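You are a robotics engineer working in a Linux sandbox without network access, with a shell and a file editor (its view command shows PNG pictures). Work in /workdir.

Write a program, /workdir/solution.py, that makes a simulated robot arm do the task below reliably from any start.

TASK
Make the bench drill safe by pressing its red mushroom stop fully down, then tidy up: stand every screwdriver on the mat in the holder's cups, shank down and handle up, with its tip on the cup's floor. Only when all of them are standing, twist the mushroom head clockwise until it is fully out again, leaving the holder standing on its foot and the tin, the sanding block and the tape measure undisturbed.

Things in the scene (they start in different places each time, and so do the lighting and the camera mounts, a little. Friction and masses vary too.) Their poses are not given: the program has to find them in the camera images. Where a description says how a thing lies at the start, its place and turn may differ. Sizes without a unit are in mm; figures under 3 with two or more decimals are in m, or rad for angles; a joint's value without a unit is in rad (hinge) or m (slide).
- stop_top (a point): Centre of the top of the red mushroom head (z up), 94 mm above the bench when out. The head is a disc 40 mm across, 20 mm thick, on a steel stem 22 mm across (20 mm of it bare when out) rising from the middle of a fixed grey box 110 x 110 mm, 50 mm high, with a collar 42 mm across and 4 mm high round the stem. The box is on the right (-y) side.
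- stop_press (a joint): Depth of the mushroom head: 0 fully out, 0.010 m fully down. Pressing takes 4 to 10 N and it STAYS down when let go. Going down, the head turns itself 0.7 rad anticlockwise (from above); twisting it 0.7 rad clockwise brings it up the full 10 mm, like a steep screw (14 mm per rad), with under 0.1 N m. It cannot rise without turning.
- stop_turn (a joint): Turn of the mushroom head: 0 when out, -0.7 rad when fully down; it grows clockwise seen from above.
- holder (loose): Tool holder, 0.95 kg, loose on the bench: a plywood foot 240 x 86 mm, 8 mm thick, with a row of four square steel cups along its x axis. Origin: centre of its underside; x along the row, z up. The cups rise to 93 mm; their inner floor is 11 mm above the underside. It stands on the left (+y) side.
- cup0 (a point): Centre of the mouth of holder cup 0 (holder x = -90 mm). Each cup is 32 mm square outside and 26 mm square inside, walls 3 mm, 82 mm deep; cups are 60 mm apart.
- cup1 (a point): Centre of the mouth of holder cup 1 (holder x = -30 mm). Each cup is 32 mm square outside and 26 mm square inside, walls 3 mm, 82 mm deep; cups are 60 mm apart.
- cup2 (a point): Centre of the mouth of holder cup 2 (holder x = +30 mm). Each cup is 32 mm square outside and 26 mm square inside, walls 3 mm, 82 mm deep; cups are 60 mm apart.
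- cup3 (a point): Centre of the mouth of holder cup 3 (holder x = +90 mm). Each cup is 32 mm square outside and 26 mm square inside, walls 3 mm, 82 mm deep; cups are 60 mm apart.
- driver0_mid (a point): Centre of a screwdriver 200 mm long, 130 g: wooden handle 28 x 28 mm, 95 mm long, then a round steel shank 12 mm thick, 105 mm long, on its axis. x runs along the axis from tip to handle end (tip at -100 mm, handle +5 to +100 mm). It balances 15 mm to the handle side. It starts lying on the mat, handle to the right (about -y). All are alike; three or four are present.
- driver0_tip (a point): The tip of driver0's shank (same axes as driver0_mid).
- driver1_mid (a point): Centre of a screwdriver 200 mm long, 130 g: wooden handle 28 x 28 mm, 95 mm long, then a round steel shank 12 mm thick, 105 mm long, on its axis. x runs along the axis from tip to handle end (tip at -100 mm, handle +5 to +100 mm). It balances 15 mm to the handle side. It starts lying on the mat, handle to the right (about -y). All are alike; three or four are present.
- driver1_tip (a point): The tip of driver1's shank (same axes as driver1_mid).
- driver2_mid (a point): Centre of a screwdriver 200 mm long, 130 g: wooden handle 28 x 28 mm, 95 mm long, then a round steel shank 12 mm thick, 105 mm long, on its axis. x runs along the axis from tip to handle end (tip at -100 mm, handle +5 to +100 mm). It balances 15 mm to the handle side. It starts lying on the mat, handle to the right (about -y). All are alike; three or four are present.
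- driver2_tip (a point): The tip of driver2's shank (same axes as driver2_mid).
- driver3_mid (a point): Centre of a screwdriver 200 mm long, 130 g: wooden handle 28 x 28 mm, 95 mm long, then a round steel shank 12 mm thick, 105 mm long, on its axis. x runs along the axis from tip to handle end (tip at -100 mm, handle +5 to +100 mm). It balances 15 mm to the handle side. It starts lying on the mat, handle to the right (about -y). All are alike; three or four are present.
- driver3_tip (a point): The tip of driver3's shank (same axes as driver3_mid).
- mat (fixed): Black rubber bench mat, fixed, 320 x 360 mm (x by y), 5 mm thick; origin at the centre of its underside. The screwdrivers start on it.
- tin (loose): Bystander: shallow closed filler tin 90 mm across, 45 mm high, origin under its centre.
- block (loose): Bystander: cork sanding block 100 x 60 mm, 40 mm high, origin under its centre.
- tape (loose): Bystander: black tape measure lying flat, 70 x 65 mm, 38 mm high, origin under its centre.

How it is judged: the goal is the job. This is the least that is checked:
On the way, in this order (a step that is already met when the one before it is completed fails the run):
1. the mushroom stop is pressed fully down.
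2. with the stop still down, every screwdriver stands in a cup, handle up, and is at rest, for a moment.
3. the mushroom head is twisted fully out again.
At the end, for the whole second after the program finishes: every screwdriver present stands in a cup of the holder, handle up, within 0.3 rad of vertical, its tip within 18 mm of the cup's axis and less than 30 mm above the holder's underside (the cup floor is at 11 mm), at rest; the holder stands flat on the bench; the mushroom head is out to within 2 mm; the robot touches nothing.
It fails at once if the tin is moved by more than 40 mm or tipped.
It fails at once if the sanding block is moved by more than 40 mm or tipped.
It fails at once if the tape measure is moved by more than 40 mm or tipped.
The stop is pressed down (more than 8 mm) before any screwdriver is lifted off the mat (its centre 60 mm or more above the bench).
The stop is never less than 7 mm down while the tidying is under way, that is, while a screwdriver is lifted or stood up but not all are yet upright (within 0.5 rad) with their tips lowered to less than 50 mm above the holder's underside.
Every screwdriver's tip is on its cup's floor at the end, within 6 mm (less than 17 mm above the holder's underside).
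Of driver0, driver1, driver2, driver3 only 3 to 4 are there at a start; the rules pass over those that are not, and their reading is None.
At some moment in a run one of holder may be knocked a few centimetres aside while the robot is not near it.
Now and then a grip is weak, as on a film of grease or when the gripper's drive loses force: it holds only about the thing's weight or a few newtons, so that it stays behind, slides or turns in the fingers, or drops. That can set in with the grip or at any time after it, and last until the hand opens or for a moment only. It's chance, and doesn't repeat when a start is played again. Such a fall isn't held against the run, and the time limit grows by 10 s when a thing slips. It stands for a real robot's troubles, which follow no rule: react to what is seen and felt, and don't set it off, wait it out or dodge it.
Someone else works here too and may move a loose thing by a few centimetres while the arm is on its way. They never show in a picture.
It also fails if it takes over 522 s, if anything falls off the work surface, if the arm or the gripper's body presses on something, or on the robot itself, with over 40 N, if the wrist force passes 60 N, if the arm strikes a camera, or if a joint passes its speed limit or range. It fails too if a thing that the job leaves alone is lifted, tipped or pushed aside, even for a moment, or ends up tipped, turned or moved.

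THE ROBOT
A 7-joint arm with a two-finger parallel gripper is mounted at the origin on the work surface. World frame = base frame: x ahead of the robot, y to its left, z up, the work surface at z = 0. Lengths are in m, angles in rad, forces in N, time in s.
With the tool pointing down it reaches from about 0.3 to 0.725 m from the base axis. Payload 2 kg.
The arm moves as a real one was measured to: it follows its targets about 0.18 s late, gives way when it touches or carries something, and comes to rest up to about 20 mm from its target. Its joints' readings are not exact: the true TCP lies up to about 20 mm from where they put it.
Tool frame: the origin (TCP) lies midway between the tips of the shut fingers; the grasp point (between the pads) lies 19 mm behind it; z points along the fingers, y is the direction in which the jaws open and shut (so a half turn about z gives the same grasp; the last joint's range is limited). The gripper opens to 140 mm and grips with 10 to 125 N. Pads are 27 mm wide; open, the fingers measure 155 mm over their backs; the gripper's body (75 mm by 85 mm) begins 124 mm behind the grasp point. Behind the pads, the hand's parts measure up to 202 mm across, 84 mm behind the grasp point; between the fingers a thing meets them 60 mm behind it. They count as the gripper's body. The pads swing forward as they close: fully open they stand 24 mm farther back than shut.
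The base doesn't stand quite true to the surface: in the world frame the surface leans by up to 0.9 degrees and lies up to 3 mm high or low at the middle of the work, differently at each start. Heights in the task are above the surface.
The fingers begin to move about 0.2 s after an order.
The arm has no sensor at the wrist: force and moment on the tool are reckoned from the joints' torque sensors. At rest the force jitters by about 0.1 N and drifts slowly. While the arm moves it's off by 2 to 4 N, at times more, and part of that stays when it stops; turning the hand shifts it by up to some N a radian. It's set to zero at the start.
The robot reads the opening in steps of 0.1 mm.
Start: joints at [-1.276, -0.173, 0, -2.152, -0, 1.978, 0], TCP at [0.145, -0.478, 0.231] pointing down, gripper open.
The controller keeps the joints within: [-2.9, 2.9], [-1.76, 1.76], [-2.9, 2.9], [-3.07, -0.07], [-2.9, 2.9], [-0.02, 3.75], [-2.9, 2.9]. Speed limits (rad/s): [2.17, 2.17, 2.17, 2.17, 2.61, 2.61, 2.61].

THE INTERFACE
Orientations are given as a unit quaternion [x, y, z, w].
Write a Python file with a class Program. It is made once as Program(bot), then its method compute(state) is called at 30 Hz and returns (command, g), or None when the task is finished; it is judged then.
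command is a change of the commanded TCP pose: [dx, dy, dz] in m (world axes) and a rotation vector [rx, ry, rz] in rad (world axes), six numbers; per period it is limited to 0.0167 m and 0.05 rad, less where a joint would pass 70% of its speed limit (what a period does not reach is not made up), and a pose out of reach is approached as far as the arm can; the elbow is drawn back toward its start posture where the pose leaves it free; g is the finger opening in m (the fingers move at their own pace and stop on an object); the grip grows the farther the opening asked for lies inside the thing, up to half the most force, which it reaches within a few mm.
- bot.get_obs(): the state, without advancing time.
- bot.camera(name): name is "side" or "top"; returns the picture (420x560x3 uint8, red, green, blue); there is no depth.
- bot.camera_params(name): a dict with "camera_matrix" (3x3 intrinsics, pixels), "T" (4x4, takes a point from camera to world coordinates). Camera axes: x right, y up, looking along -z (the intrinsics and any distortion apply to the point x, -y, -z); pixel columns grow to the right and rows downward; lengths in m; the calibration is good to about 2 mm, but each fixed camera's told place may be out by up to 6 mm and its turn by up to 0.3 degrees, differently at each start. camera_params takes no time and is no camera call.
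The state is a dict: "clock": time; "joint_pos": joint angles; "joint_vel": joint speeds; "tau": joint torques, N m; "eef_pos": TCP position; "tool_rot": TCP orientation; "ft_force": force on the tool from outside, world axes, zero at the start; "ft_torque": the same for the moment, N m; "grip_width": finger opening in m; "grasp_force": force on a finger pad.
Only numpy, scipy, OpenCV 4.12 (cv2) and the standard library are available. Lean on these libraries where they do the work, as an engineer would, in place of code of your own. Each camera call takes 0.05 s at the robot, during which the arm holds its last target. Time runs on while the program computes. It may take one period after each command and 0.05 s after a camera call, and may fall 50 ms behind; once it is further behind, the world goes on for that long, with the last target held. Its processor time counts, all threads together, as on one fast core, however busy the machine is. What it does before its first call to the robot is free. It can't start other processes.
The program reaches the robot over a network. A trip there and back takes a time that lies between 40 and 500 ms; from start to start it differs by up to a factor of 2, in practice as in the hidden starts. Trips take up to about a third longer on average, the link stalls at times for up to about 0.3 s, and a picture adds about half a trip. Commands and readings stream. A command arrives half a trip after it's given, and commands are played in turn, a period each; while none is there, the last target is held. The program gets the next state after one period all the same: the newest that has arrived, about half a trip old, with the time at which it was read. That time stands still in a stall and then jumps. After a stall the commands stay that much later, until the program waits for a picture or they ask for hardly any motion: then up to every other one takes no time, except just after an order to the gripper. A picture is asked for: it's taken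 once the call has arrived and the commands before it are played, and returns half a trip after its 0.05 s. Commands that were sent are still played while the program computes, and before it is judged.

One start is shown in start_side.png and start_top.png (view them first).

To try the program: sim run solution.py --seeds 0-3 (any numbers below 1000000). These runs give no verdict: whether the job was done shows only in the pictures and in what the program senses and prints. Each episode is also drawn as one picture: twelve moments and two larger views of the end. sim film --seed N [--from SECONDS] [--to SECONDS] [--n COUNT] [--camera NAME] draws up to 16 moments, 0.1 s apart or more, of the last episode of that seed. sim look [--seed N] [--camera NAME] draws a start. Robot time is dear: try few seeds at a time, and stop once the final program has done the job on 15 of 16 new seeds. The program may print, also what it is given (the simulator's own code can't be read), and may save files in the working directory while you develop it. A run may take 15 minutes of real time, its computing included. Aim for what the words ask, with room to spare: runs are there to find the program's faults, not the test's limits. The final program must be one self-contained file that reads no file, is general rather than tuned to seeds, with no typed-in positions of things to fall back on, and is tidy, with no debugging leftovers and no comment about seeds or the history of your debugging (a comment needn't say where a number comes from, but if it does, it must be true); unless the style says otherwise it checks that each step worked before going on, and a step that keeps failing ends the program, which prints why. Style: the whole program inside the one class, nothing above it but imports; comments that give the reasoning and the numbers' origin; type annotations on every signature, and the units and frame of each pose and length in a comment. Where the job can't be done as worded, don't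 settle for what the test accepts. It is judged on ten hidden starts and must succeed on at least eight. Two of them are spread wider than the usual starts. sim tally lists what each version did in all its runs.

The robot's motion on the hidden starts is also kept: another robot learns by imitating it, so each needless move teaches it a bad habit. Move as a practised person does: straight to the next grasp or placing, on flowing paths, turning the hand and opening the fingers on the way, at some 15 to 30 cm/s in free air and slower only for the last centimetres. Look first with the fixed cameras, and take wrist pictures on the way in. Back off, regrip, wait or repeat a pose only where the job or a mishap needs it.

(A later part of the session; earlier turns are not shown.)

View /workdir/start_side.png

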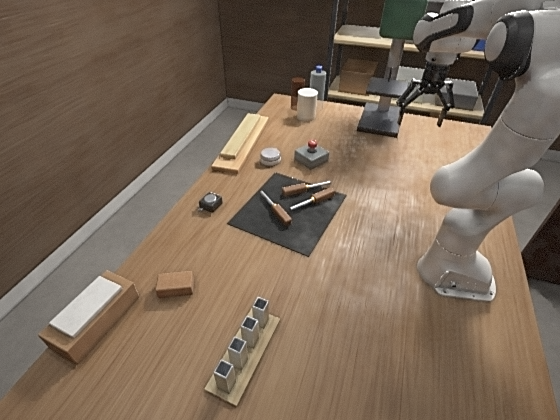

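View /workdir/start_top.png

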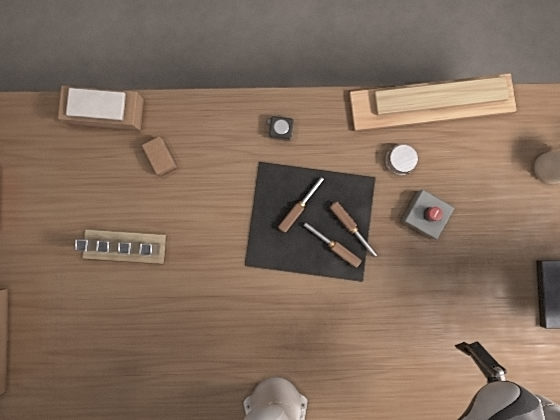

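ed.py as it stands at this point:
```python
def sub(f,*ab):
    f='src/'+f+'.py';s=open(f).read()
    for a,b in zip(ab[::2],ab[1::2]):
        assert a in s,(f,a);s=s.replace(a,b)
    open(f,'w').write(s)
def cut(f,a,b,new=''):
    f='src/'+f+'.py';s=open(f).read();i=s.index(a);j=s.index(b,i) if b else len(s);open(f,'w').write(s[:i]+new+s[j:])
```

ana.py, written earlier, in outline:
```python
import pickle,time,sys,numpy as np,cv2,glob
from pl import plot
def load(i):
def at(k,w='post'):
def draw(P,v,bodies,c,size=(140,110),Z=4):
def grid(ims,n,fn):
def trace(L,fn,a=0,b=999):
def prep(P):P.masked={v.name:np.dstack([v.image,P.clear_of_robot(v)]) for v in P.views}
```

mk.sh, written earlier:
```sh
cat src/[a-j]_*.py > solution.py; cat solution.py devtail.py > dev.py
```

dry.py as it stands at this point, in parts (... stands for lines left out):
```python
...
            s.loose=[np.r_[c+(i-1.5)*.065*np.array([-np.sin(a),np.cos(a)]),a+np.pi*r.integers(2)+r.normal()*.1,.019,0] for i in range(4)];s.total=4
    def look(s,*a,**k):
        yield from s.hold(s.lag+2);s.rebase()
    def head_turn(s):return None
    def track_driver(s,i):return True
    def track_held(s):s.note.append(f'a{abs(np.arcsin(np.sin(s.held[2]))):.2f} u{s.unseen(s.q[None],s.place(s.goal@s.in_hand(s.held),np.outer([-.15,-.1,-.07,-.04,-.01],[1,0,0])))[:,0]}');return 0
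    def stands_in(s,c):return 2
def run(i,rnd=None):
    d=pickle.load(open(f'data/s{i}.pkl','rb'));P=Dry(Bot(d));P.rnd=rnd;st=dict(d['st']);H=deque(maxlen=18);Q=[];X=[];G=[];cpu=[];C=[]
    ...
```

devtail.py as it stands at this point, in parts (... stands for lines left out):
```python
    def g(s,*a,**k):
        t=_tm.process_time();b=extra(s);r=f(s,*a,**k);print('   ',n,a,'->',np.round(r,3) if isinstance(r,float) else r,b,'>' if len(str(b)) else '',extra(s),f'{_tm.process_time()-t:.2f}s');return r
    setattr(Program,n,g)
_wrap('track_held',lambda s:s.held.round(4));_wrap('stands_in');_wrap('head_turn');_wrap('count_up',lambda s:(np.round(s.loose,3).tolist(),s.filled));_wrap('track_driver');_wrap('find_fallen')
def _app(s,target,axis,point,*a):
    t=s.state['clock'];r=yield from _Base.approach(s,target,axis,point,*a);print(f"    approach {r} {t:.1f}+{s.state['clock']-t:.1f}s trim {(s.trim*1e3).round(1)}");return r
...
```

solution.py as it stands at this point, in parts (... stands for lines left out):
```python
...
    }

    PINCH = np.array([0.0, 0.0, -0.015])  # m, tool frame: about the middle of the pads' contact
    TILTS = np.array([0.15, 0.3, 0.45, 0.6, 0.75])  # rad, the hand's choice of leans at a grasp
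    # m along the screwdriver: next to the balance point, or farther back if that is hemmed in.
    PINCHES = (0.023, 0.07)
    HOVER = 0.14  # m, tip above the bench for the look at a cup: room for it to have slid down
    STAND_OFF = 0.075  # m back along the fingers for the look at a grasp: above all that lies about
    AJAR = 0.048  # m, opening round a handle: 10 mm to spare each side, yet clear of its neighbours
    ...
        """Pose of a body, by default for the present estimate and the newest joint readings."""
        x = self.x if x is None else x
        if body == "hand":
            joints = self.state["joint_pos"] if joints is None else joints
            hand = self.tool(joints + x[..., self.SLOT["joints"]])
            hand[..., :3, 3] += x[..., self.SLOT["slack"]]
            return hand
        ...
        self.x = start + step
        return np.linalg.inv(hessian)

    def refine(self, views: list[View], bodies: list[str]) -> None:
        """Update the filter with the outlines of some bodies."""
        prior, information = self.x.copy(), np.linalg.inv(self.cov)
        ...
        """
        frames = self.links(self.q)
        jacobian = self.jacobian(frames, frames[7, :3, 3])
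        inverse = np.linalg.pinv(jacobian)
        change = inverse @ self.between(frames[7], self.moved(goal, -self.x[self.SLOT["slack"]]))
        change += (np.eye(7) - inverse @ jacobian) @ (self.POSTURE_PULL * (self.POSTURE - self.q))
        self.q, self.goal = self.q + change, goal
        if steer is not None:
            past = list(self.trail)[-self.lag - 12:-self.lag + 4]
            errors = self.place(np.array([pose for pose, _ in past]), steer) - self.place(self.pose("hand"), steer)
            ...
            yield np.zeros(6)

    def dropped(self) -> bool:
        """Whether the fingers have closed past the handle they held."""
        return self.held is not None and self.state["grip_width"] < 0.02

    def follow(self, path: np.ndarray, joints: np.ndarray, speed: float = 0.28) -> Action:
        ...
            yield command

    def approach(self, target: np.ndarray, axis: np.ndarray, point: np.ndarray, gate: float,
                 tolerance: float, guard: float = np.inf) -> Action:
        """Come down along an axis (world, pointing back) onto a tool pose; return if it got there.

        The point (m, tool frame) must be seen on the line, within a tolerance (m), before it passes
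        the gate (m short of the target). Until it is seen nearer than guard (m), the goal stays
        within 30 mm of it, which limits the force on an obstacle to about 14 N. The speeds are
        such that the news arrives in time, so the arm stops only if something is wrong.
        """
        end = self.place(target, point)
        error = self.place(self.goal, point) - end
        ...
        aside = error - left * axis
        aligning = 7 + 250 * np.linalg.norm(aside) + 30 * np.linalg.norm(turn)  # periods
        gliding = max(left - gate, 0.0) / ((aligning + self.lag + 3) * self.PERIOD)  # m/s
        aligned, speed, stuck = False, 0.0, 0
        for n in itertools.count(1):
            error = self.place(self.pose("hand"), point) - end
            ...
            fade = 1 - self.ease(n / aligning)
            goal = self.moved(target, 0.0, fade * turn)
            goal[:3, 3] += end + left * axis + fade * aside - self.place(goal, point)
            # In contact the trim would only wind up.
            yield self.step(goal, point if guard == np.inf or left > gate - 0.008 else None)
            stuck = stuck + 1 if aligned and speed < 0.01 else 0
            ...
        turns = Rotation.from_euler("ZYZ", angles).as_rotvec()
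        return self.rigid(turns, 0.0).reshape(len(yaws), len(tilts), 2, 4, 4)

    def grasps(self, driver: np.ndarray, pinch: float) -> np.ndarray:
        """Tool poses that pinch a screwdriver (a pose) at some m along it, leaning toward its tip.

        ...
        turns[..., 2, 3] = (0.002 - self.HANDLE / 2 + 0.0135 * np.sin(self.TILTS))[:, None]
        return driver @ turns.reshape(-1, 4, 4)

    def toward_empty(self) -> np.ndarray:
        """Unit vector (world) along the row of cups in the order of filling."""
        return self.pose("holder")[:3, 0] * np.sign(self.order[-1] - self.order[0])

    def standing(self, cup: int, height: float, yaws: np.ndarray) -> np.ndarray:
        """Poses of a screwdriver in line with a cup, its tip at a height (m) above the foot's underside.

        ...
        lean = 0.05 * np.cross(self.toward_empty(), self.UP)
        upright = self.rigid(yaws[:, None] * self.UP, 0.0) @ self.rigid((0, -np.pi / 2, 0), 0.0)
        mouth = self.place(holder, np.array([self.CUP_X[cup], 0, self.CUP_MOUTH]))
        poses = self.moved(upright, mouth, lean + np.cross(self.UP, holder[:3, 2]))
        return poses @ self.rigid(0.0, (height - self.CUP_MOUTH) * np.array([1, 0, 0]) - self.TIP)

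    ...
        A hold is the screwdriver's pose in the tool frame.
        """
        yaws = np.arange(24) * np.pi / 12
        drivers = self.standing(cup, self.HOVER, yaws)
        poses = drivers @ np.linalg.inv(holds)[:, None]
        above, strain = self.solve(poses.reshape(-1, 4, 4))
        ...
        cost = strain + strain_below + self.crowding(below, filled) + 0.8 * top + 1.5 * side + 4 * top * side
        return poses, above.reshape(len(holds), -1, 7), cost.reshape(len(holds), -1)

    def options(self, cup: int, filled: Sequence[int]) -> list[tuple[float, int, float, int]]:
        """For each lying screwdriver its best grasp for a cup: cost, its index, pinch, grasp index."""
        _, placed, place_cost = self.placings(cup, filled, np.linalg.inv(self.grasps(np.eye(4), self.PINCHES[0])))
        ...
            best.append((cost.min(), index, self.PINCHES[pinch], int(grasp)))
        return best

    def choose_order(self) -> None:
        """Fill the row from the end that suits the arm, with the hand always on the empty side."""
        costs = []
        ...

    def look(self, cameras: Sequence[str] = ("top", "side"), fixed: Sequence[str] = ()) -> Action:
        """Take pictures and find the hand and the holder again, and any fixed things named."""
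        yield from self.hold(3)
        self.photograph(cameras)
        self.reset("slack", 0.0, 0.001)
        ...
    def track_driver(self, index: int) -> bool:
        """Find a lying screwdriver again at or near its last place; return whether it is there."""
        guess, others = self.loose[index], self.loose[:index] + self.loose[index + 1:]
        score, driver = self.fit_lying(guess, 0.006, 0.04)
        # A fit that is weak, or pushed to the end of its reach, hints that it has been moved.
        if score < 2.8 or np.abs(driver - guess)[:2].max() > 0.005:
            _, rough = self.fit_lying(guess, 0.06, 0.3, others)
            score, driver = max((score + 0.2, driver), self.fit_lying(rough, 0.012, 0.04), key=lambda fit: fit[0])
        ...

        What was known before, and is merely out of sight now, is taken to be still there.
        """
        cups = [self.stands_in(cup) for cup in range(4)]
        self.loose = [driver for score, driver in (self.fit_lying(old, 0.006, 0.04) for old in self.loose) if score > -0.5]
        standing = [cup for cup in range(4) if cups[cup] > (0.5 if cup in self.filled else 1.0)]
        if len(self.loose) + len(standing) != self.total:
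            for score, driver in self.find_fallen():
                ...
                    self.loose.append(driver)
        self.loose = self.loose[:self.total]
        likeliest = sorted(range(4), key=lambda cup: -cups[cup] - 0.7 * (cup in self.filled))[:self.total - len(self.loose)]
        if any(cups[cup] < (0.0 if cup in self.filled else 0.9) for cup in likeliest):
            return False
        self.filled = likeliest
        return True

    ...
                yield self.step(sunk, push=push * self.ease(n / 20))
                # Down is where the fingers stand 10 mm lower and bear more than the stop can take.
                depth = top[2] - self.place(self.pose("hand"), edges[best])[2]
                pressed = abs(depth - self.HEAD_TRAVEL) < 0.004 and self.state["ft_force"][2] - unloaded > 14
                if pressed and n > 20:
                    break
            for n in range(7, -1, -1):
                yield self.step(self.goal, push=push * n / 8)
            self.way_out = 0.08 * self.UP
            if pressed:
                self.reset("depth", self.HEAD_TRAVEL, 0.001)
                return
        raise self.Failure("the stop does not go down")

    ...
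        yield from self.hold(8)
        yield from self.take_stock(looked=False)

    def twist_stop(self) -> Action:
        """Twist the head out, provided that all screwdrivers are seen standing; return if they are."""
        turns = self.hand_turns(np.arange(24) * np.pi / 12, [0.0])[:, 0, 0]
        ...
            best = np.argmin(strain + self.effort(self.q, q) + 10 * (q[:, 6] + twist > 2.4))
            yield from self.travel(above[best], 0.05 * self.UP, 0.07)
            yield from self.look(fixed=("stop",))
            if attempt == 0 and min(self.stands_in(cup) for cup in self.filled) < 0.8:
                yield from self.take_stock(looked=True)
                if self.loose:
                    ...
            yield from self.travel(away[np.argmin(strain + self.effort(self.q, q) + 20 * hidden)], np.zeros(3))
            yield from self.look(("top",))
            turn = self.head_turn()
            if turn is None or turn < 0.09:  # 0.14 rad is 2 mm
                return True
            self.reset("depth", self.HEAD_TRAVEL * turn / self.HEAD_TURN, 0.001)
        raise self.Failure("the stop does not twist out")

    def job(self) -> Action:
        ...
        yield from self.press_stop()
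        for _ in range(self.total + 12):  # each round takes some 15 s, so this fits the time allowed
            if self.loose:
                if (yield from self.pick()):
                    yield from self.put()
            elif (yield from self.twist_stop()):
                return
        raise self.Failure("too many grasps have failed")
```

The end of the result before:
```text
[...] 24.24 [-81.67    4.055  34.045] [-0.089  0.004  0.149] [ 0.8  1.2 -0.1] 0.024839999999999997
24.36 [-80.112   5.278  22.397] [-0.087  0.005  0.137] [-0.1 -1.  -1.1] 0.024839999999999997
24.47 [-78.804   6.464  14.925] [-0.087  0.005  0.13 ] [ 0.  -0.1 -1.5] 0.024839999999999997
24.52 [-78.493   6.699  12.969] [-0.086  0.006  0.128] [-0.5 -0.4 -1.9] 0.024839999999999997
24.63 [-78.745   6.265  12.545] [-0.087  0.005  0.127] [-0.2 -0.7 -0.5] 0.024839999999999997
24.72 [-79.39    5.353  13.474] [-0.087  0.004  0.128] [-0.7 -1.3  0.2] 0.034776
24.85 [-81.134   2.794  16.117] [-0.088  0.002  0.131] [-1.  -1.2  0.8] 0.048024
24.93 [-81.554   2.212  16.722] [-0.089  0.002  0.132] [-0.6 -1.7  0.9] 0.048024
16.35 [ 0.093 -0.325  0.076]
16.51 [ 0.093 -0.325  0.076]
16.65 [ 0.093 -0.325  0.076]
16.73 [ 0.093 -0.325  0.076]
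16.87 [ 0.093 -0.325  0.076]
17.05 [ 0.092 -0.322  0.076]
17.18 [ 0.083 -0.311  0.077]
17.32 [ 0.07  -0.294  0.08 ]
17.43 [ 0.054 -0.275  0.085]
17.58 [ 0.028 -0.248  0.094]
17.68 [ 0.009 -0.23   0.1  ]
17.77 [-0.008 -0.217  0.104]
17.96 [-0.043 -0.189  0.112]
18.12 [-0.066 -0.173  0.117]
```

View /workdir/pics/part_0_2.png

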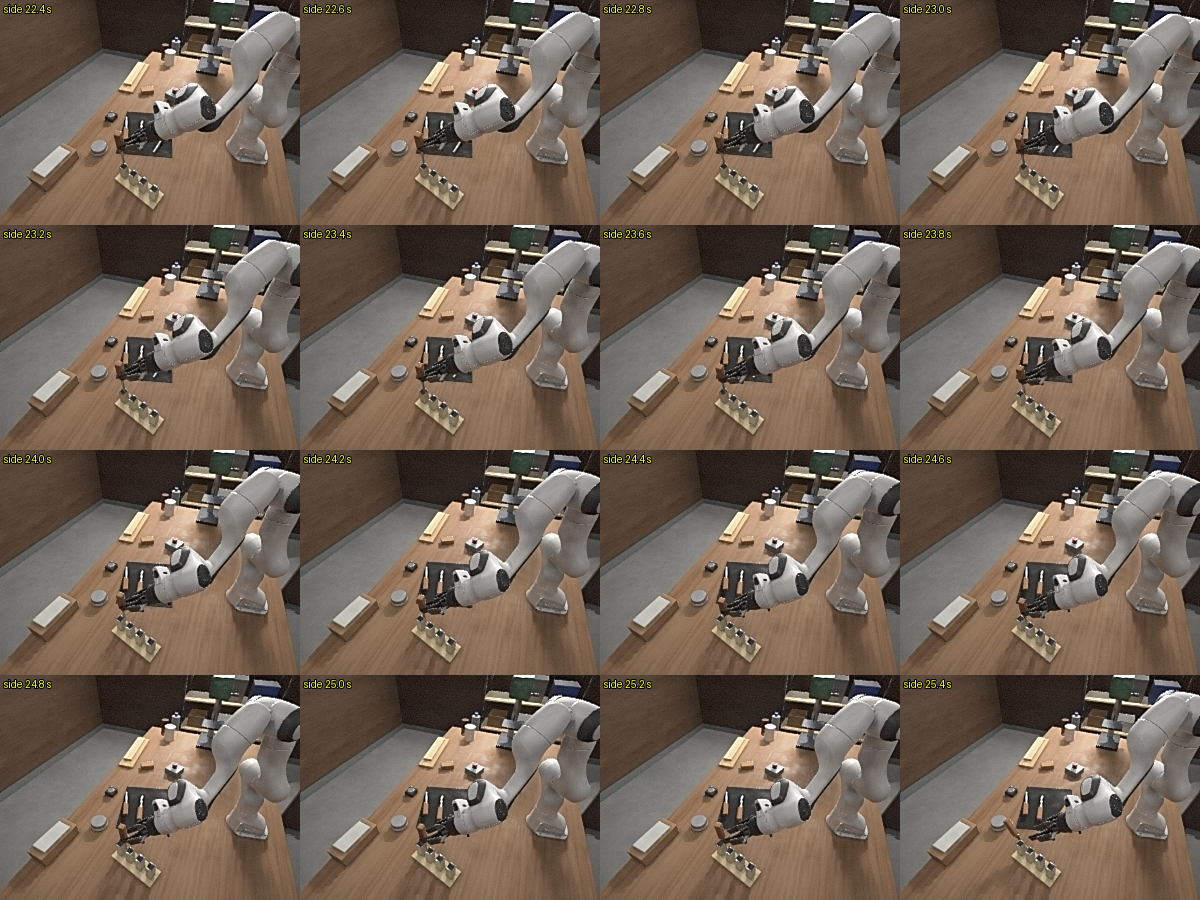

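```bash
cd /workdir; python3 - <<'E'
from ed import *
# filter: scalar measurement
sub('d_filter','    def refine(','''    def measure(self, miss: Callable[[np.ndarray], np.ndarray], sigma: float) -> None:
        """Update the filter with the fact that a function of the state is zero, within sigma."""
        value, slope = self.linearise(miss)
        gain = self.cov @ slope / (slope @ self.cov @ slope + sigma ** 2)
        self.x, self.cov = self.x - gain * value, self.cov - np.outer(gain, slope @ self.cov)

    def refine(''')
sub('a_head','''    TILTS = np.array([0.15, 0.3, 0.45, 0.6, 0.75])  # rad, the hand's choice of leans at a grasp
    # m along the screwdriver: next to the balance point, or farther back if that is hemmed in.
    PINCHES = (0.023, 0.07)
''','''    TILTS = np.array([0.15, 0.3, 0.45, 0.6, 0.72])  # rad, the hand's choice of leans at a grasp
    BALANCE = 0.023  # m along the screwdriver: as near its balance point as the pads' width allows
''','''    TIP = np''','''    SHANK = 0.012  # m, thickness
    TIP = np''')
# motion
sub('g_motion','''        inverse = np.linalg.pinv(jacobian)
''','''        inverse = jacobian.T @ np.linalg.inv(jacobian @ jacobian.T + 1e-4 * np.eye(6))
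''','''        self.q, self.goal = self.q + change, goal
''','''        change /= max(1.0, np.abs(change).max() / 0.048)  # the controller cuts at 0.05 rad a period
        self.q, self.goal = self.q + change, goal
''',
'''past the handle they held."""
        return self.held is not None and self.state["grip_width"] < 0.02''','''past the part they held."""
        return self.held is not None and self.state["grip_width"] < 0.65 * self.thickness(self.held[0])''',
'guard: float = np.inf) -> Action:','guard: float = np.inf, final: np.ndarray | None = None) -> Action:',
'''so the arm stops only if something is wrong.
''','''so the arm stops only if something is wrong. If a final
        pose is given, the tool eases over to it in the last 60 mm.
''',
'''        aligned, speed, stuck =''','''        easing = np.zeros((2, 3)) if final is None else self.between(target, final).reshape(2, 3)
        aligned, speed, stuck =''',
'''            # In contact the trim''','''            goal = self.moved(goal, *(easing * self.ease(1 - left / 0.06)))
            # In contact the trim''')
cut('h_plan','    def grasps','    def toward_empty','''    def thickness(self, along: float) -> float:
        """Thickness (m) of a screwdriver at some m along its axis."""
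        return self.HANDLE if along > 0 else self.SHANK

    def grasps(self, pinch: float, tilts: np.ndarray) -> np.ndarray:
        """Tool poses, in a screwdriver's frame, that pinch it at some m along its axis.

        The fingers lean toward its tip by the tilts (rad). That shares the quarter turn between
        grasp and cup, so that the hand need not lie level there.
        """
        turns = self.hand_turns([np.pi], tilts)[0]
        turns[..., 0, 3] = pinch - (turns[..., :3, :3] @ self.PINCH)[..., 0]
        # The pads' lowest edge, 13.5 mm beside the TCP, stays 1 mm above what the handle lies on.
        turns[..., 2, 3] = (0.001 - self.HANDLE / 2 + 0.0135 * np.abs(np.sin(tilts)))[:, None]
        return turns.reshape(-1, 4, 4)

    def stood_off(self, grasps: np.ndarray) -> np.ndarray:
        """Tool poses drawn back along the fingers for the look before a grasp."""
        return grasps @ self.rigid(0.0, -self.STAND_OFF * self.UP)

    def grasp_costs(self, index: int, grasps: np.ndarray) -> tuple[np.ndarray, np.ndarray]:
        """Joint angles and costs of some grasps (its own frame) of a lying screwdriver."""
        drivers = self.lying(np.array(self.loose))
        poses = drivers[index] @ grasps
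        q, strain = self.solve(np.concatenate([poses, self.stood_off(poses)]))
        low, above = np.split(q, 2)
        top, side = self.unseen(above, self.place(drivers[index], self.SPINE))
        cost = (sum(np.split(strain, 2)) + self.crowding(low, self.filled) + self.effort(self.q, above)
                + 0.7 * top + 0.2 * side + 3 * top * side)
        fingers, radii = self.hand_balls(low, self.AJAR)
        for other in np.delete(drivers, index, axis=0):
            local = self.place(np.linalg.inv(other), fingers)
            gap = np.minimum(self.outside(local - [0.0525, 0, 0], (0.095, self.HANDLE, self.HANDLE)),
                             self.outside(local, (0.2, self.SHANK, self.SHANK))) - radii
            cost += 1.5 * (1 - gap.min(axis=1) / 0.008).clip(min=0) ** 2
        # A finger that would come down on a cup or on the stop rules a grasp out.
        return low, cost + 20 * (self.gaps(fingers, radii, ()).min(axis=(1, 2)) < 0.002)

''')
sub('a_head','    UP = np','    SPINE = np.outer(np.linspace(-0.1, 0.1, 7), [1, 0, 0])  # m, points along its axis\n    UP = np')
cut('h_plan','    def standing','        upright =','''    def standing(self, cup: int, height: float, yaws: np.ndarray, lean: float) -> np.ndarray:
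        """Poses of a screwdriver in line with a cup's mouth, leaning toward the empty cups (rad).

        Its tip is at a height (m) above the foot's underside; the yaws (rad) turn it about its axis.
        """
        holder = self.pose("holder")
''')
sub('h_plan','mouth, lean + np.cross(self.UP, holder[:3, 2]))','mouth, np.cross(self.UP, holder[:3, 2] + lean * self.toward_empty()))','self.standing(cup, self.HOVER, yaws)','self.standing(cup, self.HOVER, yaws, self.LEAN)')
sub('a_head','    HOVER =','''    # rad. A screwdriver enters its cup leaning this much away from the standing ones, to pass their
    # handles, and ends leaning as much toward them, to settle out of the next one's way.
    LEAN = 0.05
    HOVER =''')
cut('h_plan','    def options','    def choose_order','''    def options(self, cup: int, filled: Sequence[int]) -> list[tuple[float, int, np.ndarray]]:
        """For each lying screwdriver: the cost of standing it in a cup, its index, its best grasp.

        The grasp is by the balance point, or near the handle's end if the former is hemmed in.
        """
        grasps = np.array([self.grasps(pinch, self.TILTS) for pinch in (self.BALANCE, 0.07)])
        _, placed, place_cost = self.placings(cup, filled, np.linalg.inv(grasps[0]))
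        grasps, best = grasps.reshape(-1, 4, 4), []
        for index, driver in enumerate(self.loose):
            low, cost = self.grasp_costs(index, grasps)
            onward = np.min(place_cost + self.effort(low.reshape(2, -1, 1, 7), placed), axis=2) + [[0.0], [1.5]]
            cost += onward.ravel() - 20 * driver[3]  # one that lies on another goes first
            best.append((cost.min(), index, grasps[cost.argmin()]))
        return best

''')
# looking
sub('i_look','yield from self.hold(3)','yield from self.hold(5)  # for the arm to catch up with its target',
'''score, driver = self.fit_lying(guess, 0.006, 0.04)
        # A fit''','''score, driver = self.fit_lying(guess, 0.01, 0.04)
        # A fit''','.max() > 0.005:','.max() > 0.008:')
cut('i_look','    def stands_in','    def head_turn','''    def handles(self, cups: Sequence[int]) -> dict[int, float]:
        """Evidence for a handle above each of some cups: about 1 if it shows, under 0 if it is missing.

        Handles lean in front of each other, so each that is sure is masked before the rest are judged.
        """
        def fit(cup: int) -> tuple[float, np.ndarray]:
            return self.fit_driver(lambda lean: self.leaning(cup, lean), np.zeros(3), (0.2, 0.2, 0.52),
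                                   (0.04, 0.04, 0.52), new=True, shank=False)

        fits, scores = {cup: fit(cup) for cup in cups}, {}
        for cup in sorted(cups, key=lambda cup: -fits[cup][0]):
            scores[cup], lean = fit(cup) if scores and fits[cup][0] < 1.2 else fits[cup]
            if scores[cup] > 0.8:
                corners = self.place(self.leaning(cup, lean), self.box((0.0525, 0, 0), (0.1, 0.03, 0.03)))
                for view in self.views:
                    outline = cv2.convexHull(np.int32(self.project(view, corners).round()))
                    cv2.fillConvexPoly(self.masked[view.name], outline, (0.0, 0.0, 0.0, 0.0))
        self.mask_robot()
        return scores

''')
sub('i_look','cups = [self.stands_in(cup) for cup in range(4)]','cups = self.handles(range(4))','(0.5 if cup in self.filled else 1.0)','(0.2 if cup in self.filled else 0.9)','(0.0 if cup in self.filled else 0.9)','(-0.2 if cup in self.filled else 0.6)','self.filled = likeliest','self.filled = sorted(likeliest, key=self.order.index)')
# task
sub('j_task','''                pressed = abs(depth - self.HEAD_TRAVEL) < 0.004 and self.state["ft_force"][2] - unloaded > 14
''','''                pressed = -0.003 < depth - self.HEAD_TRAVEL < 0.01 and self.state["ft_force"][2] - unloaded > 14
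''','''            for n in range(7, -1, -1):''','''            joints = self.state["joint_pos"]
            for n in range(7, -1, -1):''','''                self.reset("depth", self.HEAD_TRAVEL, 0.001)
''','''                # The touch tells the hand's height better than the pictures do.
                self.reset("depth", self.HEAD_TRAVEL, 0.0005)
                self.measure(lambda x: (self.place(self.pose("hand", x, joints), edges[best])
                                        - self.pose("head", x)[:, :3, 3])[:, 2], 0.001)
''')
cut('j_task','    def pick','    def twist_stop','''    def pick(self, index: int, grasp: np.ndarray) -> Action:
        """Grasp a lying screwdriver at a tool pose in its frame; return whether it is in the hand."""
        driver = self.lying(self.loose[index])
        above = self.stood_off(driver @ grasp)
        yield from self.travel(above, -0.04 * above[:3, 2], self.AJAR)
        # Once the filter has seen the hand here and at the holder, a clear top view is enough.
        hidden = self.unseen(self.q[None], self.place(driver, self.SPINE))[0, 0]
        yield from self.look(("top",) if self.filled and hidden < 0.3 else ("top", "side"))

        turn = self.head_turn()
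        if turn is not None and turn < self.HEAD_TURN - 0.14:  # less than 8 mm down
            yield from self.press_stop()
            return False
        if not self.track_driver(index):
            del self.loose[index]
            yield from self.take_stock(looked=False)
            return False

        driver = self.lying(self.loose[index])
        target = driver @ grasp
        yield from self.approach(target, -target[:3, 2], self.PINCH, 0.038, 0.004)
        self.grip = 0.0  # the firmest grip, and the fingers shut at once if the screwdriver is lost
        yield from self.hold(self.lag + 20, lambda: self.state["grasp_force"] > 20)
        hand = np.linalg.inv(driver) @ self.pose("hand")
        pinched = self.place(hand, self.PINCH)
        if self.state["grasp_force"] < 20 or abs(self.state["grip_width"] - self.thickness(pinched[0])) > 0.007:
            self.grip = self.AJAR
            yield from self.hold(10)
            self.way_out = -0.04 * target[:3, 2]
            return False
        self.held = np.array([pinched[0], pinched[2] * np.sign(hand[1, 1]), np.arctan2(-hand[0, 2], hand[0, 0])])
        self.taken = self.loose.pop(index)
        self.way_out = 0.12 * self.UP
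        return True

    def let_go(self, way_out: np.ndarray) -> Action:
        """Open wide enough for a screwdriver to lean freely; way_out (m, world) is the retreat."""
        self.grip, self.held, self.way_out = 0.062, None, way_out
        yield from self.hold(11)  # the fingers start 0.2 s late

    def recover(self) -> Action:
        """Find the screwdriver that slipped from the hand, which may never have left its place."""
        self.loose.append(self.taken)
        yield from self.let_go(0.06 * self.UP)
        yield from self.take_stock(looked=False)

    def in_cup(self, cup: int) -> Action:
        """Before letting go, check that the holder is still round the shank; return whether it is.

        In the cup the shank is at most 7 mm off its axis, beside it at least 22 mm.
        """
        foot = self.place(self.pose("holder"), self.box((0, 0, 0.04), (0.24, 0.086, 0.08)))
        hidden = self.unseen(self.q[None], foot)[:, 0]
        yield from self.look(("top", "side") if hidden.min() > 0.4 else (("top", "side")[np.argmin(hidden + [0.01, 0])],))
        driver = np.linalg.inv(self.pose("holder")) @ self.pose("hand") @ self.in_hand(self.held)
        return np.abs(self.place(driver, self.TIP / 2)[:2] - (self.CUP_X[cup], 0)).max() < 0.014

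    def put(self) -> Action:
        """Stand the screwdriver in the next cup, or if it is lost on the way, find it again."""
        cup, heading, misses = self.next_cup(), None, 0
        depth = self.CUP_MOUTH - self.CUP_FLOOR + 0.003  # the soft arm takes up the last 3 mm
        # If the tip misses twice, the next tries aim a little ahead, behind and to the sides.
        nudges = 0.006 * np.array([[0, 0, 0], [0, 0, 0], [0, 0, 1], [0, 0, -1], [0, 1, 0], [0, -1, 0]])
        for _ in range(10):
            if heading is None:
                poses, q, cost = self.placings(cup, self.filled, self.in_hand(self.held)[None])
                heading = np.argmin(cost[0] + self.effort(self.q, q[0]))
                if cost[0, heading] > self.AWKWARD:
                    yield from self.lay_down()
                    return
                yield from self.travel(poses[0, heading], 0.04 * self.UP)
            if not self.dropped():
                yield from self.look()
            if self.dropped():
                break
            if self.track_held() > 0.15:
                heading, self.way_out = None, 0.03 * self.UP
                continue
            hold = self.in_hand(self.held)
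            entering, seated = (self.standing(cup, self.CUP_MOUTH - depth, np.array([heading * np.pi / 12]), lean)[0]
                                @ self.rigid(0.0, nudges[misses]) for lean in (self.LEAN, -self.LEAN))
            down = yield from self.approach(entering @ np.linalg.inv(hold), entering[:3, 0], self.place(hold, self.TIP),
                                            depth + 0.008, 0.0025, depth - 0.012, seated @ np.linalg.inv(hold))
            if down and (yield from self.in_cup(cup)) and not self.dropped():
                self.filled.append(cup)
                yield from self.let_go(-0.12 * self.goal[:3, 2] + 0.03 * self.UP)
                return
            misses += 1
            if self.dropped() or misses == len(nudges):
                break
            tip = self.place(np.linalg.inv(self.pose("holder")) @ self.goal @ hold, self.TIP)
            yield from self.shift((self.HOVER - tip[2]) * self.UP)
        if not self.dropped():
            raise self.Failure("a screwdriver does not go into its cup")
        yield from self.recover()

    def lay_down(self) -> Action:
        """Lay the screwdriver on a free part of the mat, across the arm's reach, for a better grasp."""
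        mat = np.linalg.inv(self.pose("bench")) @ self.pose("mat")
        spots = self.place(mat, np.array(list(itertools.product(np.linspace(-0.09, 0.09, 7), repeat=2))) @ np.eye(2, 3))
        places = np.array([(x, y, np.arctan2(y, x) + turn, self.MAT_TOP + self.HANDLE / 2, 0.0)
                           for x, y, _ in spots for turn in (-np.pi / 2, np.pi / 2)])
        drivers = self.lying(places)
        targets = drivers @ np.linalg.inv(self.in_hand(self.held))
        q, cost = self.solve(targets)
        cost += self.effort(self.q, q) + self.crowding(q, self.filled) + 10 * np.linalg.norm(places[:, :2] - mat[:2, 3], axis=1)
        for other in self.loose:
            apart = self.place(drivers, self.SPINE)[:, :, None] - self.place(self.lying(other), self.SPINE)
            cost += 400 * (0.06 - np.linalg.norm(apart, axis=3).min(axis=(1, 2))).clip(min=0)
        best = np.argmin(cost)
        yield from self.travel(self.moved(targets[best], 0.005 * self.UP), 0.15 * self.UP)
        if self.dropped():
            yield from self.recover()
        else:
            self.loose.append(places[best])
            yield from self.let_go(-0.1 * self.goal[:3, 2])

    def tidy_one(self) -> Action:
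        """Stand up the handiest screwdriver; one that has fallen awkwardly is first moved to the mat."""
        cost, index, grasp = min(self.options(self.next_cup(), self.filled), key=lambda option: option[0])
        direct = cost < self.AWKWARD
        if not direct:
            tilts = np.linspace(-0.9, 0.9, 9)
            pinches = (self.BALANCE, 0.05, 0.08, -0.025, -0.055, -0.085)
            grasps = np.concatenate([self.grasps(pinch, tilts) for pinch in pinches])
            costs = self.grasp_costs(index, grasps)[1] + 20 * np.abs(grasps[:, 0, 3] - self.BALANCE)
            if costs.min() > 2 * self.AWKWARD:
                raise self.Failure("a screwdriver lies where the hand cannot get at it")
            grasp = grasps[np.argmin(costs)]
        if (yield from self.pick(index, grasp)):
            yield from (self.put() if direct else self.lay_down())

''')
sub('a_head','    HOVER =','    AWKWARD = 18.0  # cost beyond which a grasp or placing is no good; usual ones cost under 8\n    HOVER =')
sub('j_task','min(self.stands_in(cup) for cup in self.filled) < 0.8','min(self.handles(self.filled).values()) < 0.2',
'''                if (yield from self.pick()):
                    yield from self.put()
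''','''                yield from self.tidy_one()
''','''            if turn is None or turn < 0.09:  # 0.14 rad is 2 mm
                return True
            self.reset("depth", self.HEAD_TRAVEL * turn / self.HEAD_TURN, 0.001)
''','''            # 0.14 rad is 2 mm. If the stripe cannot be made out, a second twist makes sure.
            if attempt > 0 if turn is None else turn < 0.09:
                return True
            self.reset("depth", self.HEAD_TRAVEL * (turn or 0.0) / self.HEAD_TURN, 0.001)
''')
s=open('devtail.py').read().replace("_wrap('stands_in')","_wrap('handles')")
s+='''
def _opt(s,*a):
    r=_Base.options(s,*a);print('    options',[round(float(o[0]),1) for o in r]);return r
Program.options=_opt
def _inc(s,cup):
    r=yield from _Base.in_cup(s,cup);d=np.linalg.inv(s.pose('holder'))@s.pose('hand')@s.in_hand(s.held);print('    in_cup',r,[v.name for v in s.views],((s.place(d,s.TIP)-[s.CUP_X[cup],0,0])*1e3).round(1),((s.place(d,s.TIP*.18)-[s.CUP_X[cup],0,0])*1e3).round(1));return r
Program.in_cup=_inc
def _me(s,f,sg):
    print('    touch',(s.linearise(f)[0]*1e3).round(1));_Base.measure(s,f,sg)
Program.measure=_me
'''
open('devtail.py','w').write(s)
s=open('dry.py').read().replace("def stands_in(s,c):return 2","def handles(s,c):return {0:2}\n    def options(s,*a):\n        r=super().options(*a);s.note.append(f'{min(o[0] for o in r):.0f}');return r\n    def lay_down(s):s.note.append('LAY');yield from super().lay_down()").replace("def head_turn(s):return None","def head_turn(s):return .7 if s.loose else 0.")
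open('dry.py','w').write(s)
E
sh mk.sh; export OMP_NUM_THREADS=1 OPENBLAS_NUM_THREADS=1; (python3 dry.py > o0 2>&1 & python3 dry.py 100 > o1 2>&1 & python3 dry.py 200 > o2 2>&1 & wait); cat o0 o1 o2 | grep -v Done | sed 's/cpu.*\] 0.00[0-9]*//'
python3 -c "
from ana import *
for r,ii in ((0,(10,11)),(1,(7,12)),(2,(11,)),(3,(8,))):
  L,K=pickle.load(open(RUNS[r],'rb'));load(r)
  for i in ii:
    if r==0:K[i]['post']={k:(v[:35] if k=='x' else v[:35,:35] if k=='cov' else v) for k,v in K[i]['post'].items()}
    P=at(K[i]);print(r,i,P.filled,{k:round(float(v),2) for k,v in sorted(P.handles(range(4)).items())})"
```

```text
0 4 T=62 len=5.78 zmax=0.27 qd=1.04 q4[-2.48,-1.13] q5 1.12 q6 2.48 q7 2.38 q7len 13.1  3 3 2 a0.72 u[0. 0.] 3 a0.45 u[0.2 0. ] 3 a0.45 u[0. 0.] 3 a0.15 u[0. 0.]
1 3 T=48 len=4.18 zmax=0.27 qd=1.16 q4[-2.34,-1.12] q5 0.97 q6 2.53 q7 2.42 q7len 11.1  3 4 3 a0.60 u[0. 0.] 3 a0.15 u[0. 0.] 3 a0.45 u[0. 0.]
2 4 T=66 len=6.25 zmax=0.37 qd=1.14 q4[-2.62,-1.15] q5 1.41 q6 2.52 q7 2.24 q7len 13.0  3 3 3 a0.15 u[0.2 0. ] 3 a0.72 u[0. 0.] 3 a0.45 u[0. 0.] 4 a0.72 u[0. 0.]
3 4 T=64 len=6.16 zmax=0.30 qd=1.11 q4[-2.34,-1.28] q5 1.40 q6 2.38 q7 2.40 q7len 15.8  3 3 2 a0.60 u[0. 0.] 4 a0.60 u[0.2 0. ] 2 a0.45 u[0. 0.] 2 a0.60 u[0. 0.]
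4 3 T=48 len=4.59 zmax=0.28 qd=1.10 q4[-2.66,-1.58] q5 1.35 q6 2.47 q7 2.35 q7len 7.5  4 3 2 a0.72 u[0. 0.] 2 a0.45 u[0.2 0. ] 3 a0.72 u[0. 0.]
5 4 T=64 len=6.01 zmax=0.27 qd=1.31 q4[-2.68,-1.35] q5 1.24 q6 2.47 q7 2.16 q7len 17.4  3 3 2 a0.72 u[0.2 0. ] 3 a0.45 u[0. 0.] 3 a0.72 u[0. 0.] 5 a0.15 u[0. 0.]
6 3 T=49 len=5.04 zmax=0.27 qd=1.08 q4[-2.24,-0.96] q5 1.27 q6 2.51 q7 2.01 q7len 7.6  4 3 3 a0.45 u[0. 0.] 2 a0.15 u[0. 0.] 3 a0.15 u[0. 0.]
7 3 T=51 len=5.39 zmax=0.26 qd=1.06 q4[-2.79,-1.26] q5 1.35 q6 2.84 q7 1.58 q7len 8.2  4 3 3 a0.15 u[0.2 0. ] 4 a0.15 u[0. 0.] 5 a0.15 u[0. 0.]
8 4 T=62 len=5.94 zmax=0.27 qd=1.28 q4[-2.71,-1.41] q5 1.22 q6 2.40 q7 2.32 q7len 14.9  4 3 2 a0.72 u[0.  0.2] 2 a0.60 u[0. 0.] 3 a0.72 u[0. 0.] 5 a0.15 u[0. 0.]
9 4 T=65 len=6.46 zmax=0.33 qd=1.15 q4[-2.71,-1.34] q5 1.38 q6 2.48 q7 2.31 q7len 15.4  3 3 2 a0.60 u[0.2 0. ] 3 a0.60 u[0. 0.] 3 a0.72 u[0. 0.] 4 a0.72 u[0. 0.]
10 4 T=64 len=6.03 zmax=0.26 qd=1.16 q4[-2.68,-1.52] q5 1.26 q6 2.31 q7 2.23 q7len 14.8  3 3 2 a0.60 u[0.2 0. ] 3 a0.72 u[0. 0.] 3 a0.72 u[0. 0.] 4 a0.72 u[0. 0.]
11 4 T=62 len=6.05 zmax=0.27 qd=1.12 q4[-2.77,-1.47] q5 1.28 q6 2.45 q7 2.41 q7len 13.0  3 4 2 a0.72 u[0. 0.] 3 a0.45 u[0.2 0. ] 3 a0.45 u[0. 0.] 4 a0.72 u[0.2 0. ]
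0 4 T=63 len=5.47 zmax=0.27 qd=1.21 q4[-2.70,-1.18] q5 1.34 q6 2.33 q7 2.32 q7len 17.4  5 3 2 a0.60 u[0.4 0. ] 3 a0.60 u[0. 0.] 3 a0.72 u[0. 0.] 4 a0.72 u[0. 0.]
1 4 T=65 len=5.65 zmax=0.26 qd=1.10 q4[-2.56,-0.97] q5 1.35 q6 2.77 q7 2.29 q7len 19.5  5 3 3 a0.30 u[0. 0.] 3 a0.45 u[0. 0.] 4 a0.30 u[0. 0.] 5 a0.15 u[0. 0.]
2 4 T=66 len=6.66 zmax=0.37 qd=1.17 q4[-2.69,-1.74] q5 1.40 q6 2.39 q7 2.42 q7len 15.6  3 3 2 a0.72 u[0. 0.] 3 a0.45 u[0. 0.] 3 a0.60 u[0. 0.] 3 a0.60 u[0. 0.]
3 4 T=64 len=5.67 zmax=0.27 qd=1.18 q4[-2.52,-0.47] q5 0.99 q6 2.78 q7 2.52 q7len 17.0  4 4 4 a0.15 u[0. 0.] 4 a0.15 u[0. 0.] 4 a0.45 u[0. 0.] 4 a0.30 u[0. 0.]
4 4 T=63 len=5.75 zmax=0.27 qd=1.28 q4[-2.76,-1.08] q5 1.43 q6 2.81 q7 2.17 q7len 17.0  4 3 3 a0.60 u[0.4 0. ] 4 a0.60 u[0.4 0. ] 4 a0.72 u[0. 0.] 5 a0.15 u[0. 0.]
5 4 T=64 len=6.42 zmax=0.26 qd=1.19 q4[-2.64,-1.14] q5 1.53 q6 2.63 q7 2.46 q7len 16.3  3 3 3 a0.60 u[0. 0.] 4 a0.45 u[0. 0.] 3 a0.45 u[0.4 0. ] 4 a0.15 u[0.2 0. ]
6 4 T=63 len=5.13 zmax=0.29 qd=1.10 q4[-2.62,-0.85] q5 1.15 q6 2.78 q7 2.46 q7len 18.5  3 4 3 a0.45 u[0. 0.] 3 a0.45 u[0. 0.] 4 a0.60 u[0. 0.] 5 a0.15 u[0. 0.]
7 4 T=65 len=5.97 zmax=0.26 qd=1.08 q4[-2.54,-0.99] q5 1.39 q6 2.78 q7 2.32 q7len 17.8  4 4 3 a0.45 u[0.2 0. ] 3 a0.45 u[0. 0.] 4 a0.30 u[0. 0.] 5 a0.15 u[0. 0.]
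8 4 T=65 len=6.23 zmax=0.29 qd=1.11 q4[-2.72,-1.09] q5 1.22 q6 2.83 q7 2.44 q7len 18.7  3 5 3 a0.45 u[0. 0.] 3 a0.45 u[0. 0.] 3 a0.45 u[0. 0.] 6 a0.15 u[0.2 0. ]
9 4 T=64 len=6.35 zmax=0.27 qd=1.02 q4[-2.78,-1.16] q5 1.36 q6 2.79 q7 2.22 q7len 15.6  3 3 3 a0.45 u[0. 0.] 4 a0.15 u[0. 0.] 4 a0.15 u[0. 0.] 5 a0.15 u[0. 0.]
10 4 T=65 len=6.09 zmax=0.27 qd=1.16 q4[-2.63,-1.01] q5 1.37 q6 2.80 q7 2.26 q7len 15.9  5 3 3 a0.45 u[0. 0.] 3 a0.45 u[0. 0.] 5 a0.15 u[0. 0.] 4 a0.15 u[0. 0.]
11 4 T=67 len=6.87 zmax=0.37 qd=1.19 q4[-2.52,-1.07] q5 1.14 q6 2.77 q7 2.65 q7len 21.9  4 4 4 a0.15 u[0. 0.] 5 a0.45 u[0. 0.] 6 a0.45 u[0. 0.] 6 a0.45 u[0. 0.]
0 4 T=64 len=6.19 zmax=0.27 qd=1.13 q4[-2.54,-1.61] q5 1.47 q6 2.31 q7 2.36 q7len 14.8  3 3 2 a0.60 u[0.2 0. ] 3 a0.45 u[0. 0.] 2 a0.72 u[0. 0.] 3 a0.60 u[0. 0.]
1 4 T=63 len=5.71 zmax=0.26 qd=1.05 q4[-2.22,-1.33] q5 1.37 q6 2.52 q7 2.37 q7len 15.4  3 2 2 a0.72 u[0. 0.] 2 a0.60 u[0.2 0. ] 2 a0.60 u[0. 0.] 3 a0.72 u[0. 0.]
2 4 T=62 len=6.07 zmax=0.27 qd=1.11 q4[-2.55,-1.58] q5 1.30 q6 2.41 q7 2.37 q7len 12.8  3 3 2 a0.72 u[0. 0.] 2 a0.30 u[0. 0.] 3 a0.72 u[0.2 0. ] 3 a0.45 u[0. 0.]
3 4 T=64 len=5.82 zmax=0.26 qd=1.13 q4[-2.61,-1.18] q5 1.41 q6 2.38 q7 2.53 q7len 20.2  3 4 3 a0.60 u[0. 0.] 4 a0.30 u[0. 0.] 4 a0.60 u[0.2 0. ] 4 a0.45 u[0.2 0. ]
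4 4 T=64 len=6.35 zmax=0.27 qd=1.06 q4[-2.85,-1.29] q5 1.35 q6 2.82 q7 2.28 q7len 15.3  4 3 3 a0.45 u[0.2 0. ] 3 a0.45 u[0.2 0. ] 4 a0.15 u[0. 0.] 6 a0.15 u[0. 0.]
5 4 T=63 len=5.59 zmax=0.27 qd=1.05 q4[-2.80,-1.07] q5 1.36 q6 2.81 q7 2.33 q7len 16.3  4 3 3 a0.45 u[0. 0.] 2 a0.60 u[0. 0.] 5 a0.15 u[0. 0.] 6 a0.15 u[0. 0.]
6 4 T=63 len=5.50 zmax=0.29 qd=1.04 q4[-2.73,-1.48] q5 1.40 q6 2.82 q7 2.42 q7len 14.4  5 3 3 a0.30 u[0. 0.] 5 a0.15 u[0. 0.] 5 a0.15 u[0. 0.] 5 a0.15 u[0. 0.]
7 4 T=67 len=6.72 zmax=0.37 qd=1.07 q4[-2.67,-1.25] q5 1.31 q6 2.47 q7 2.24 q7len 15.4  3 3 2 a0.72 u[0. 0.] 3 a0.45 u[0. 0.] 4 a0.72 u[0. 0.] 4 a0.72 u[0. 0.]
8 4 T=66 len=5.92 zmax=0.27 qd=1.12 q4[-2.73,-1.09] q5 1.28 q6 2.81 q7 2.24 q7len 20.4  4 4 3 a0.45 u[0.4 0. ] 4 a0.45 u[0.2 0. ] 4 a0.60 u[0.4 0. ] 5 a0.15 u[0. 0.]
9 4 T=63 len=6.38 zmax=0.27 qd=1.07 q4[-2.92,-1.21] q5 1.25 q6 2.83 q7 2.27 q7len 13.5  4 4 3 a0.72 u[0. 0.] 4 a0.15 u[0. 0.] 3 a0.72 u[0.2 0. ] 7 a0.15 u[0. 0.]
10 4 T=62 len=6.34 zmax=0.28 qd=1.09 q4[-2.51,-1.67] q5 1.33 q6 2.51 q7 2.42 q7len 11.4  4 3 2 a0.72 u[0. 0.] 2 a0.30 u[0. 0.] 3 a0.15 u[0. 0.] 2 a0.72 u[0. 0.]
11 4 T=67 len=5.97 zmax=0.26 qd=1.06 q4[-2.17,-0.69] q5 0.92 q6 2.22 q7 2.55 q7len 21.3  4 7 5 a0.15 u[0. 0.] 4 a0.30 u[0. 0.] 4 a0.45 u[0. 0.] 4 a0.30 u[0.2 0. ]
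0 10 [0, 1, 2, 3] {0: 0.21, 1: 2.08, 2: 1.95, 3: -0.14}
0 11 [0, 1, 2, 3] {0: 0.24, 1: 2.1, 2: 1.19, 3: -0.18}
1 7 [0, 1] {0: 0.84, 1: 1.0, 2: -1.2, 3: -1.66}
1 12 [1, 0, 2, 3] {0: 1.69, 1: 1.92, 2: 1.25, 3: 0.48}
2 11 [0, 1, 2, 3] {0: -0.45, 1: 2.24, 2: 0.25, 3: 1.32}
3 8 [0, 1, 2] {0: 2.15, 1: 2.22, 2: 1.53, 3: -1.45}
```

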